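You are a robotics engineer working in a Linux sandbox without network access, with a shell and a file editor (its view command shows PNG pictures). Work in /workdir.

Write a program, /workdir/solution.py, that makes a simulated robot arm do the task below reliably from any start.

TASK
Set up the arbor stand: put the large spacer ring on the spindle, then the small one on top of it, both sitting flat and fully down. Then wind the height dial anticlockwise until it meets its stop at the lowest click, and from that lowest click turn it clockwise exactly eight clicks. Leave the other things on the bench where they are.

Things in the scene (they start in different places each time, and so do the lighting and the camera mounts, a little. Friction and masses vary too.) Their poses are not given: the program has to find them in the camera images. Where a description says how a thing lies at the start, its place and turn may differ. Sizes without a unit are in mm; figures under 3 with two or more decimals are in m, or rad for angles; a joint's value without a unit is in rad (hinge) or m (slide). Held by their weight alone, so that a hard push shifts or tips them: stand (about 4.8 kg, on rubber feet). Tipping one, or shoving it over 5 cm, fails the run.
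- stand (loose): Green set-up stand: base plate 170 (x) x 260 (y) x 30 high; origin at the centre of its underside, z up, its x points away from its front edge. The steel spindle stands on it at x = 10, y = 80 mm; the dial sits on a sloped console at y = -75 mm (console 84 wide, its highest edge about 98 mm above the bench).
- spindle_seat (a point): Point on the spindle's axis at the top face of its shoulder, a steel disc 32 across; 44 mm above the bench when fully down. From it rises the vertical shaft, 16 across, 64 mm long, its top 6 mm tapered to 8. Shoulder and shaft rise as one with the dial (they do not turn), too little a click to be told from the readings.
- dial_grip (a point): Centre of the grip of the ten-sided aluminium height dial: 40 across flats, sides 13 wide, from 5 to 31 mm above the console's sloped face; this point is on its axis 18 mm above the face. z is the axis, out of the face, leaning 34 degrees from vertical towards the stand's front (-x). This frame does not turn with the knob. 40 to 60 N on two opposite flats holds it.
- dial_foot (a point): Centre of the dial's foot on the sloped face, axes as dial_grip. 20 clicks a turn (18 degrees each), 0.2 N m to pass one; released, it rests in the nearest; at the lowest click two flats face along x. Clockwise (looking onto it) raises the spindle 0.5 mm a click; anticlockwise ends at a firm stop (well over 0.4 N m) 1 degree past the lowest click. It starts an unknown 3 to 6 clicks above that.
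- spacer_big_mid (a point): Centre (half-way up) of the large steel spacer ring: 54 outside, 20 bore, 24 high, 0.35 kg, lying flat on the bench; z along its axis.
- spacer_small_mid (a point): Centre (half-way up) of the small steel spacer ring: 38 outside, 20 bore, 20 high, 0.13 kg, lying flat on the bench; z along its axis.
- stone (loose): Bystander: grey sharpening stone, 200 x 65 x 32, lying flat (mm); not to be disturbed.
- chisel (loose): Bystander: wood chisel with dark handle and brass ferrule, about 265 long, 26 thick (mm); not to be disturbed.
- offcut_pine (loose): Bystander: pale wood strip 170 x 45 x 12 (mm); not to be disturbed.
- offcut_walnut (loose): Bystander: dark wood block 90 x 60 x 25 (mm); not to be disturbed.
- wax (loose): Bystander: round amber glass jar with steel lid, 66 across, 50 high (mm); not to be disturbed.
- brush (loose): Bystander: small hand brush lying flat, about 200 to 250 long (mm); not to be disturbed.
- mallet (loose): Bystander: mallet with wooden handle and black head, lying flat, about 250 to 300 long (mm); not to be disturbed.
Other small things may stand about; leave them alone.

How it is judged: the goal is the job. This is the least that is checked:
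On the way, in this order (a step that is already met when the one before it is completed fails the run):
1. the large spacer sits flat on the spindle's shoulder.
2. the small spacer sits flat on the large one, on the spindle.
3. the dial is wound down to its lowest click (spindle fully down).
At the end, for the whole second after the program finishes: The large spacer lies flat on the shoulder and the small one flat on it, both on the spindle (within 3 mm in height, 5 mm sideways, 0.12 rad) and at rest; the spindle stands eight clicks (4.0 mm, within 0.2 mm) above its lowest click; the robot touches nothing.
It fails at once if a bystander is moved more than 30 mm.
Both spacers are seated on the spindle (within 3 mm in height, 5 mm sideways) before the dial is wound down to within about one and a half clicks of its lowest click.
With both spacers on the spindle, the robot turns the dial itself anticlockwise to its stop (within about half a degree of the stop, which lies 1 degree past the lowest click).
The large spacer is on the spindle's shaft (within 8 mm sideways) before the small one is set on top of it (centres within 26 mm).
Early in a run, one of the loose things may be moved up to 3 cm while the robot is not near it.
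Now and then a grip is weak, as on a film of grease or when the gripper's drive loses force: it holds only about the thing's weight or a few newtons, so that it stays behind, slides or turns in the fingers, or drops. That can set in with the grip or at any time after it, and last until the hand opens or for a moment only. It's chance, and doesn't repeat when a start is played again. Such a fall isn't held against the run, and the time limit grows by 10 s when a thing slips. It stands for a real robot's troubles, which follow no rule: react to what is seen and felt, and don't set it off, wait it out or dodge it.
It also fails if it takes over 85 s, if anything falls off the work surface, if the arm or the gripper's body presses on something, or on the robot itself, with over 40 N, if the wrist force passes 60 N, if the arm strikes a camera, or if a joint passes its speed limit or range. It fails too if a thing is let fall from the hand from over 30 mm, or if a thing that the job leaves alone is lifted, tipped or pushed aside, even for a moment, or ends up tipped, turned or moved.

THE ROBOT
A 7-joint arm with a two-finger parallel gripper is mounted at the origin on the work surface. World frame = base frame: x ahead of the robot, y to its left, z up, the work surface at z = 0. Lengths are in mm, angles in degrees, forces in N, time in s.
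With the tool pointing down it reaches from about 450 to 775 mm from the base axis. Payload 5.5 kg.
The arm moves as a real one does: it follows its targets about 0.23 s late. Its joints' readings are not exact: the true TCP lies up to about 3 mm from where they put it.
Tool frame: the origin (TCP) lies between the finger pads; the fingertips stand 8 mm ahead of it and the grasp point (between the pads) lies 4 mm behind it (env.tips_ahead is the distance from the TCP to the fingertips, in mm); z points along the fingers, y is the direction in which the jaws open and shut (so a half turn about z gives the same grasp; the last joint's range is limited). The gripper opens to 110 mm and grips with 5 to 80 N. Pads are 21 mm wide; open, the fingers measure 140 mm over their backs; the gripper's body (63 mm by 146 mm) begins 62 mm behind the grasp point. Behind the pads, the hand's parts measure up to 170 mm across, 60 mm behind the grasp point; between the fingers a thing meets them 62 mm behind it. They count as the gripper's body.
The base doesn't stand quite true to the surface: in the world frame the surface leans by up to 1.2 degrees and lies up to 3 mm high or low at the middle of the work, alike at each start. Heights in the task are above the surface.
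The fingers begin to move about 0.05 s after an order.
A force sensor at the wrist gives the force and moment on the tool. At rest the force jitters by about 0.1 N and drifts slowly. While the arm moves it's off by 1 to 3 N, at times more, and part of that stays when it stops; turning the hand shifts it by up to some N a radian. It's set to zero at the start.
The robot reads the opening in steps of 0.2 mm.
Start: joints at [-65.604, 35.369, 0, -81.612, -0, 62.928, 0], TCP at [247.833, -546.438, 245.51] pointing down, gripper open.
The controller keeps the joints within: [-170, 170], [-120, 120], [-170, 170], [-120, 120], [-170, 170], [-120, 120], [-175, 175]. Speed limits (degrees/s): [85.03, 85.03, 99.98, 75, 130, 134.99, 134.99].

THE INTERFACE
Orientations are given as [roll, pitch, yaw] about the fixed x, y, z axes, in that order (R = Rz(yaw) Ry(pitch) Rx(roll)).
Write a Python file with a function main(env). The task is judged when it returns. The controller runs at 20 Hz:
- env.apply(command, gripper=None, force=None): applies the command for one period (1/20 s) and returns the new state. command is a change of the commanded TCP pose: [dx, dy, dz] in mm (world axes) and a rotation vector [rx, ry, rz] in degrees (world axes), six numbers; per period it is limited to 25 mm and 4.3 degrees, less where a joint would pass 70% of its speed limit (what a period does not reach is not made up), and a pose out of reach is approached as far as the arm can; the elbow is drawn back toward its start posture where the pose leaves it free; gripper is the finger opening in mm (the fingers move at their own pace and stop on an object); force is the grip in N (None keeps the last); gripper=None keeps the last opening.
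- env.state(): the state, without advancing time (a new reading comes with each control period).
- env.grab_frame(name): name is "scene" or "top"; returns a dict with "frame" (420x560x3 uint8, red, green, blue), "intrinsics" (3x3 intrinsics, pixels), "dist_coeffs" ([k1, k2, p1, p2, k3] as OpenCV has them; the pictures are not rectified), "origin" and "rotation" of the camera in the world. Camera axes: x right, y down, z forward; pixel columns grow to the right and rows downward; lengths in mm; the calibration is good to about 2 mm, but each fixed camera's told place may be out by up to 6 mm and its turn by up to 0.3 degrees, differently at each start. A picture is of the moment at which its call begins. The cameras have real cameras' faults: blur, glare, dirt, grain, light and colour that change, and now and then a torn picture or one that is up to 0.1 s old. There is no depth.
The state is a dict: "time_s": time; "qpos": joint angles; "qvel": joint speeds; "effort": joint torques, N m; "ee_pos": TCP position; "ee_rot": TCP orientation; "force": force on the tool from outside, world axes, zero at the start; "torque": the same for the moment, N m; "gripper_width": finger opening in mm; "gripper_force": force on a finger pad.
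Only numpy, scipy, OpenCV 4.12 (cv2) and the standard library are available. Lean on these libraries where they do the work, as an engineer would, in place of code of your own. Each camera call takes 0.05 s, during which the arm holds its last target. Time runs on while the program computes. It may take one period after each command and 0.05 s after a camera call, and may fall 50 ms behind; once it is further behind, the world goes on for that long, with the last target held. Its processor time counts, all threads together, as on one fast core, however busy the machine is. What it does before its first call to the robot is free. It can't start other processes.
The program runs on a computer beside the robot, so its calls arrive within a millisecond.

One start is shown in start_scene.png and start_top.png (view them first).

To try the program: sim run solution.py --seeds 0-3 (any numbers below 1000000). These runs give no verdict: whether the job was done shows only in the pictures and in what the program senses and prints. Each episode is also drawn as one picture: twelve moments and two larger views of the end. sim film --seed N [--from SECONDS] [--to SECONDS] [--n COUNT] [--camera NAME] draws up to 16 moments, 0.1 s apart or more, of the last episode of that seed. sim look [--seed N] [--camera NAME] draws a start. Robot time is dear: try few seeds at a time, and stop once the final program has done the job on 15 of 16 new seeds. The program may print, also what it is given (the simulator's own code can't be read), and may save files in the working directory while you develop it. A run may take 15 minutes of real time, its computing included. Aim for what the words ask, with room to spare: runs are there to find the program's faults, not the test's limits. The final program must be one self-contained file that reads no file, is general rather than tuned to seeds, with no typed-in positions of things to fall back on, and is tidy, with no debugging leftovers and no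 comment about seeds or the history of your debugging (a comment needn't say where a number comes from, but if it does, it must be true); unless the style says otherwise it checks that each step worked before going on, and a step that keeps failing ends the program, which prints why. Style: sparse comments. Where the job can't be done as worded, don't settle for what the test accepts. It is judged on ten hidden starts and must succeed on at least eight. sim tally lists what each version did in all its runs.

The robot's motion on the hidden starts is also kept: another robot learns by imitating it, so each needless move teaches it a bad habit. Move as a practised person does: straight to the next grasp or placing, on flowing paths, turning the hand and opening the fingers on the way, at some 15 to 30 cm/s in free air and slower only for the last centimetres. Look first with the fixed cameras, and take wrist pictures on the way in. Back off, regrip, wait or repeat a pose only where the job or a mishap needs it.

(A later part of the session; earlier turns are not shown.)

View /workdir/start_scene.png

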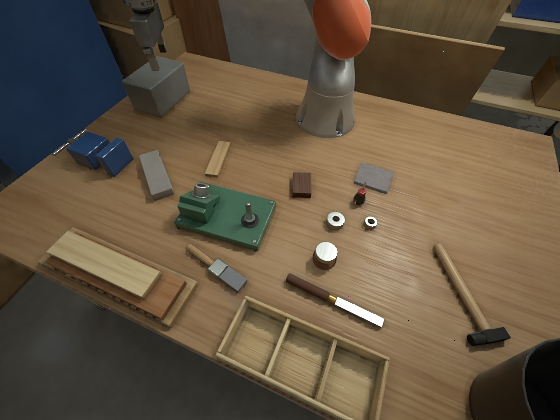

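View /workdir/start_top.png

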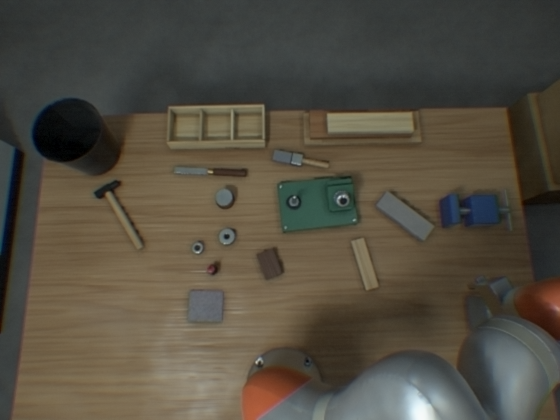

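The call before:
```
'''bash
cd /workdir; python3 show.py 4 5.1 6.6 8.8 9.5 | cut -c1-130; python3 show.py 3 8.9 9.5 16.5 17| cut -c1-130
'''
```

```text
5.13 [516.72 205.80  12.20] yaw 199.1 [-0.36 -0.18  1.56] [-0.01  0.17 -0.00] tz -0.00 w 54.4 gf 15 q4 -93.7
5.23 [516.74 205.82  12.26] yaw 199.1 [ 0.14  0.10 -1.98] [0.01 0.07 0.00] tz 0.00 w 54.4 gf 15 q4 -93.7
5.28 [516.74 205.81  12.28] yaw 199.1 [ 0.40  0.19 -3.09] [0.00 0.01 0.00] tz 0.00 w 54.4 gf 15 q4 -93.7
5.33 [516.76 205.80  12.36] yaw 199.1 [ 0.27  0.16 -3.30] [0.01 0.01 0.00] tz 0.00 w 54.4 gf 15 q4 -93.7
5.38 [516.72 205.82  12.65] yaw 199.1 [ 0.39  0.27 -3.41] [ 0.01  0.01 -0.00] tz -0.00 w 54.4 gf 15 q4 -93.7
5.43 [516.69 205.83  13.34] yaw 199.1 [ 0.32  0.26 -3.74] [ 0.01  0.01 -0.00] tz -0.00 w 54.4 gf 15 q4 -93.7
5.48 [516.71 205.78  14.81] yaw 199.1 [ 0.68  0.37 -4.52] [0.01 0.01 0.00] tz 0.00 w 54.4 gf 15 q4 -93.8
5.53 [516.67 205.79  17.37] yaw 199.1 [ 0.59  0.86 -4.08] [ 0.01  0.01 -0.00] tz -0.00 w 54.4 gf 15 q4 -93.8
5.58 [516.65 205.80  21.27] yaw 199.1 [ 0.28  0.09 -4.61] [0.01 0.02 0.00] tz 0.00 w 54.4 gf 15 q4 -93.9
5.63 [516.73 205.77  26.66] yaw 199.1 [ 0.27  0.89 -5.38] [0.01 0.01 0.00] tz 0.00 w 54.4 gf 15 q4 -94.0
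5.68 [516.80 205.83  33.36] yaw 199.1 [ 0.06 -0.36 -5.33] [ 0.02  0.02 -0.00] tz -0.00 w 54.4 gf 15 q4 -94.1
5.73 [516.97 205.79  41.25] yaw 199.1 [-0.44 -0.90 -4.28] [-0.00  0.01  0.00] tz 0.00 w 54.4 gf 15 q4 -94.2
5.78 [517.09 205.83  50.00] yaw 199.1 [-0.42 -0.84 -4.44] [0.01 0.02 0.00] tz 0.00 w 54.4 gf 15 q4 -94.3
5.83 [517.19 205.89  59.37] yaw 199.1 [ 0.42 -0.62 -4.15] [ 0.01  0.02 -0.00] tz -0.00 w 54.4 gf 15 q4 -94.4
5.88 [517.33 205.95  69.23] yaw 199.1 [ 1.08 -0.53 -3.73] [0.01 0.01 0.00] tz 0.00 w 54.4 gf 15 q4 -94.5
5.93 [517.39 205.92  79.31] yaw 199.1 [ 1.22  0.44 -3.18] [0.01 0.01 0.00] tz 0.00 w 54.4 gf 15 q4 -94.5
5.98 [517.41 205.83  89.53] yaw 199.1 [-0.20  0.16 -3.48] [ 0.03  0.01 -0.01] tz -0.01 w 54.4 gf 15 q4 -94.5
6.03 [517.46 205.40  99.69] yaw 199.1 [ 0.44 -0.09 -3.69] [0.06 0.02 0.00] tz 0.00 w 54.4 gf 15 q4 -94.5
6.08 [517.51 204.22 109.30] yaw 199.1 [-0.49  2.08 -2.03] [0.11 0.02 0.00] tz 0.00 w 54.4 gf 15 q4 -94.5
6.13 [517.50 201.78 118.07] yaw 199.1 [ 0.97  1.64 -1.86] [0.14 0.02 0.00] tz 0.00 w 54.4 gf 15 q4 -94.6
6.18 [517.57 197.64 125.62] yaw 199.2 [-0.43  2.37 -1.87] [ 0.17  0.05 -0.00] tz -0.00 w 54.4 gf 15 q4 -94.8
6.23 [517.80 191.71 131.81] yaw 199.2 [ 0.44  1.97 -2.15] [ 0.18  0.02 -0.00] tz -0.00 w 54.4 gf 15 q4 -95.0
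6.28 [518.12 183.76 136.56] yaw 199.2 [ 0.43  2.04 -2.31] [0.15 0.02 0.00] tz 0.00 w 54.4 gf 15 q4 -95.4
6.33 [518.51 174.14 139.95] yaw 199.2 [ 0.78  0.48 -2.95] [0.12 0.02 0.00] tz 0.00 w 54.4 gf 15 q4 -95.9
6.38 [519.02 163.19 142.34] yaw 199.2 [-0.12  0.73 -3.19] [0.10 0.02 0.00] tz 0.00 w 54.4 gf 15 q4 -96.4
6.43 [519.53 151.16 143.97] yaw 199.2 [-0.17  0.97 -3.64] [ 0.06  0.02 -0.00] tz -0.00 w 54.4 gf 15 q4 -96.9
6.48 [520.11 138.49 145.09] yaw 199.1 [-0.83  1.64 -3.66] [0.04 0.02 0.00] tz 0.00 w 54.4 gf 15 q4 -97.4
6.53 [520.70 125.36 145.83] yaw 199.1 [-0.17  0.59 -1.70] [0.03 0.01 0.03] tz 0.03 w 54.2 gf 15 q4 -97.8
6.58 [521.22 111.90 146.28] yaw 199.1 [ 0.16  1.27 -2.68] [ 0.02  0.02 -0.00] tz -0.00 w 53.5 gf 15 q4 -98.3

8.83 [527.71 -92.07  78.20] yaw 199.1 [ 8.14  1.11 -1.00] [ 0.36 -1.58 -0.01] tz -0.01 w 53.5 gf 15 q4 -98.5
8.88 [527.74 -92.07  74.50] yaw 199.1 [ 8.49  1.07 -1.37] [ 0.33 -1.54 -0.00] tz -0.00 w 53.5 gf 15 q4 -98.5
8.93 [527.75 -92.02  71.26] yaw 199.1 [ 7.94  1.34 -1.13] [ 0.30 -1.49 -0.00] tz -0.00 w 53.5 gf 15 q4 -98.4
8.98 [527.79 -92.00  68.52] yaw 199.1 [ 7.50  1.43 -2.28] [ 0.28 -1.43 -0.00] tz -0.00 w 53.5 gf 15 q4 -98.4
9.03 [527.80 -91.94  66.31] yaw 199.1 [ 6.87  0.69 -1.78] [ 0.25 -1.37 -0.00] tz -0.00 w 53.5 gf 15 q4 -98.4
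9.08 [527.82 -91.99  64.57] yaw 199.1 [ 6.72  1.16 -1.91] [ 0.23 -1.29 -0.00] tz -0.00 w 53.5 gf 15 q4 -98.4
9.13 [527.88 -91.94  63.24] yaw 199.1 [5.95 0.81 2.77] [ 0.29 -1.27 -0.01] tz -0.01 w 53.5 gf 15 q4 -98.3
9.18 [528.04 -91.95  62.46] yaw 199.1 [-0.92  0.74 32.82] [0.34 0.22 0.05] tz 0.05 w 53.5 gf 15 q4 -98.3
9.23 [528.10 -92.01  62.21] yaw 199.1 [-1.35  1.53 33.66] [0.40 0.28 0.09] tz 0.09 w 53.5 gf 15 q4 -98.3
9.28 [527.51 -91.95  61.91] yaw 199.1 [-0.21  0.17 -0.47] [0.00 0.05 0.00] tz 0.00 w 62.3 gf 0 q4 -98.4
9.33 [527.15 -91.88  62.03] yaw 199.1 [0.35 0.38 0.07] [0.00 0.01 0.00] tz 0.00 w 68.5 gf 0 q4 -98.4
9.38 [527.06 -91.83  62.36] yaw 199.1 [0.41 0.29 0.14] [0.00 0.01 0.00] tz 0.00 w 70.8 gf 0 q4 -98.4
9.43 [527.00 -91.80  62.61] yaw 199.1 [0.36 0.36 0.28] [ 0.00  0.01 -0.01] tz -0.01 w 71.7 gf 0 q4 -98.4
9.48 [527.05 -91.82  62.84] yaw 199.1 [0.33 0.26 0.17] [0.00 0.01 0.01] tz 0.01 w 71.9 gf 0 q4 -98.4

8.90 [521.58  32.19  61.60] yaw 188.7 [ 4.35  2.23 -3.81] [ 0.32 -0.55  0.02] tz 0.02 w 52.9 gf 15 q4 -100.8
8.95 [521.55  32.24  60.85] yaw 188.7 [ 4.37  1.74 -3.71] [ 0.31 -0.53  0.02] tz 0.02 w 52.9 gf 15 q4 -100.8
9.00 [521.59  32.21  60.23] yaw 188.7 [ 4.01  1.63 -3.46] [ 0.30 -0.51  0.01] tz 0.01 w 52.9 gf 15 q4 -100.8
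9.05 [521.58  32.23  59.65] yaw 188.7 [ 3.91  1.72 -3.49] [ 0.29 -0.49  0.02] tz 0.02 w 52.9 gf 15 q4 -100.8
9.10 [521.57  32.27  59.10] yaw 188.7 [ 3.73  1.31 -3.45] [ 0.28 -0.47  0.02] tz 0.02 w 52.9 gf 15 q4 -100.8
9.15 [521.59  32.27  58.58] yaw 188.7 [ 3.75  1.43 -3.51] [ 0.26 -0.46  0.02] tz 0.02 w 52.9 gf 15 q4 -100.7
9.20 [521.57  32.26  58.09] yaw 188.7 [ 3.45  1.43 -3.65] [ 0.26 -0.44  0.02] tz 0.02 w 52.9 gf 15 q4 -100.7
9.25 [521.64  32.27  57.68] yaw 188.7 [ 0.55  1.62 10.48] [0.22 0.09 0.02] tz 0.02 w 52.9 gf 15 q4 -100.7
9.30 [521.69  32.27  57.44] yaw 188.7 [-2.83  1.22 25.14] [0.16 0.78 0.02] tz 0.02 w 52.9 gf 15 q4 -100.7
9.35 [521.73  32.32  57.34] yaw 188.7 [-2.97  0.48 26.53] [0.06 0.80 0.05] tz 0.05 w 52.9 gf 15 q4 -100.7
9.40 [521.45  32.36  57.16] yaw 188.7 [ 1.09  0.10 -0.33] [0.00 0.03 0.01] tz 0.01 w 61.6 gf 0 q4 -100.8
9.50 [521.01  32.50  57.31] yaw 188.7 [0.96 0.54 0.09] [0.01 0.00 0.01] tz 0.01 w 70.8 gf 0 q4 -100.8

16.50 [521.66  32.14  84.31] yaw 182.4 [ 5.48  0.75 -0.35] [ 0.08 -0.90  0.02] tz 0.02 w 36.5 gf 15 q4 -100.9
16.55 [521.66  32.19  83.72] yaw 182.4 [ 5.33  0.54 -0.27] [ 0.07 -0.86  0.01] tz 0.01 w 36.5 gf 15 q4 -100.8
16.60 [521.70  32.17  83.19] yaw 182.4 [ 5.19  0.44 -0.22] [ 0.07 -0.82  0.01] tz 0.01 w 36.5 gf 15 q4 -100.8
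16.65 [521.71  32.16  82.67] yaw 182.4 [ 5.12  0.66 -0.52] [ 0.07 -0.78  0.02] tz 0.02 w 36.5 gf 15 q4 -100.8
16.70 [521.71  32.19  82.16] yaw 182.4 [ 4.93  0.65 -0.32] [ 0.07 -0.75  0.01] tz 0.01 w 36.5 gf 15 q4 -100.8
16.75 [521.73  32.21  81.68] yaw 182.4 [3.91 0.35 5.74] [ 0.04 -0.60  0.02] tz 0.02 w 36.5 gf 15 q4 -100.8
16.80 [521.82  32.18  81.42] yaw 182.4 [-0.01  0.29 22.51] [-0.02  0.22  0.01] tz 0.01 w 36.5 gf 15 q4 -100.8
16.85 [521.83  32.18  81.35] yaw 182.4 [-0.57 -0.06 25.49] [-0.09  0.33  0.01] tz 0.01 w 36.5 gf 15 q4 -100.8
16.90 [521.41  32.19  81.10] yaw 182.4 [ 0.64  0.23 -0.50] [0.00 0.04 0.01] tz 0.01 w 45.2 gf 0 q4 -100.9
17.00 [520.85  32.27  81.24] yaw 182.4 [1.05 0.16 0.13] [0.00 0.01 0.01] tz 0.01 w 54.7 gf 0 q4 -100.9
```

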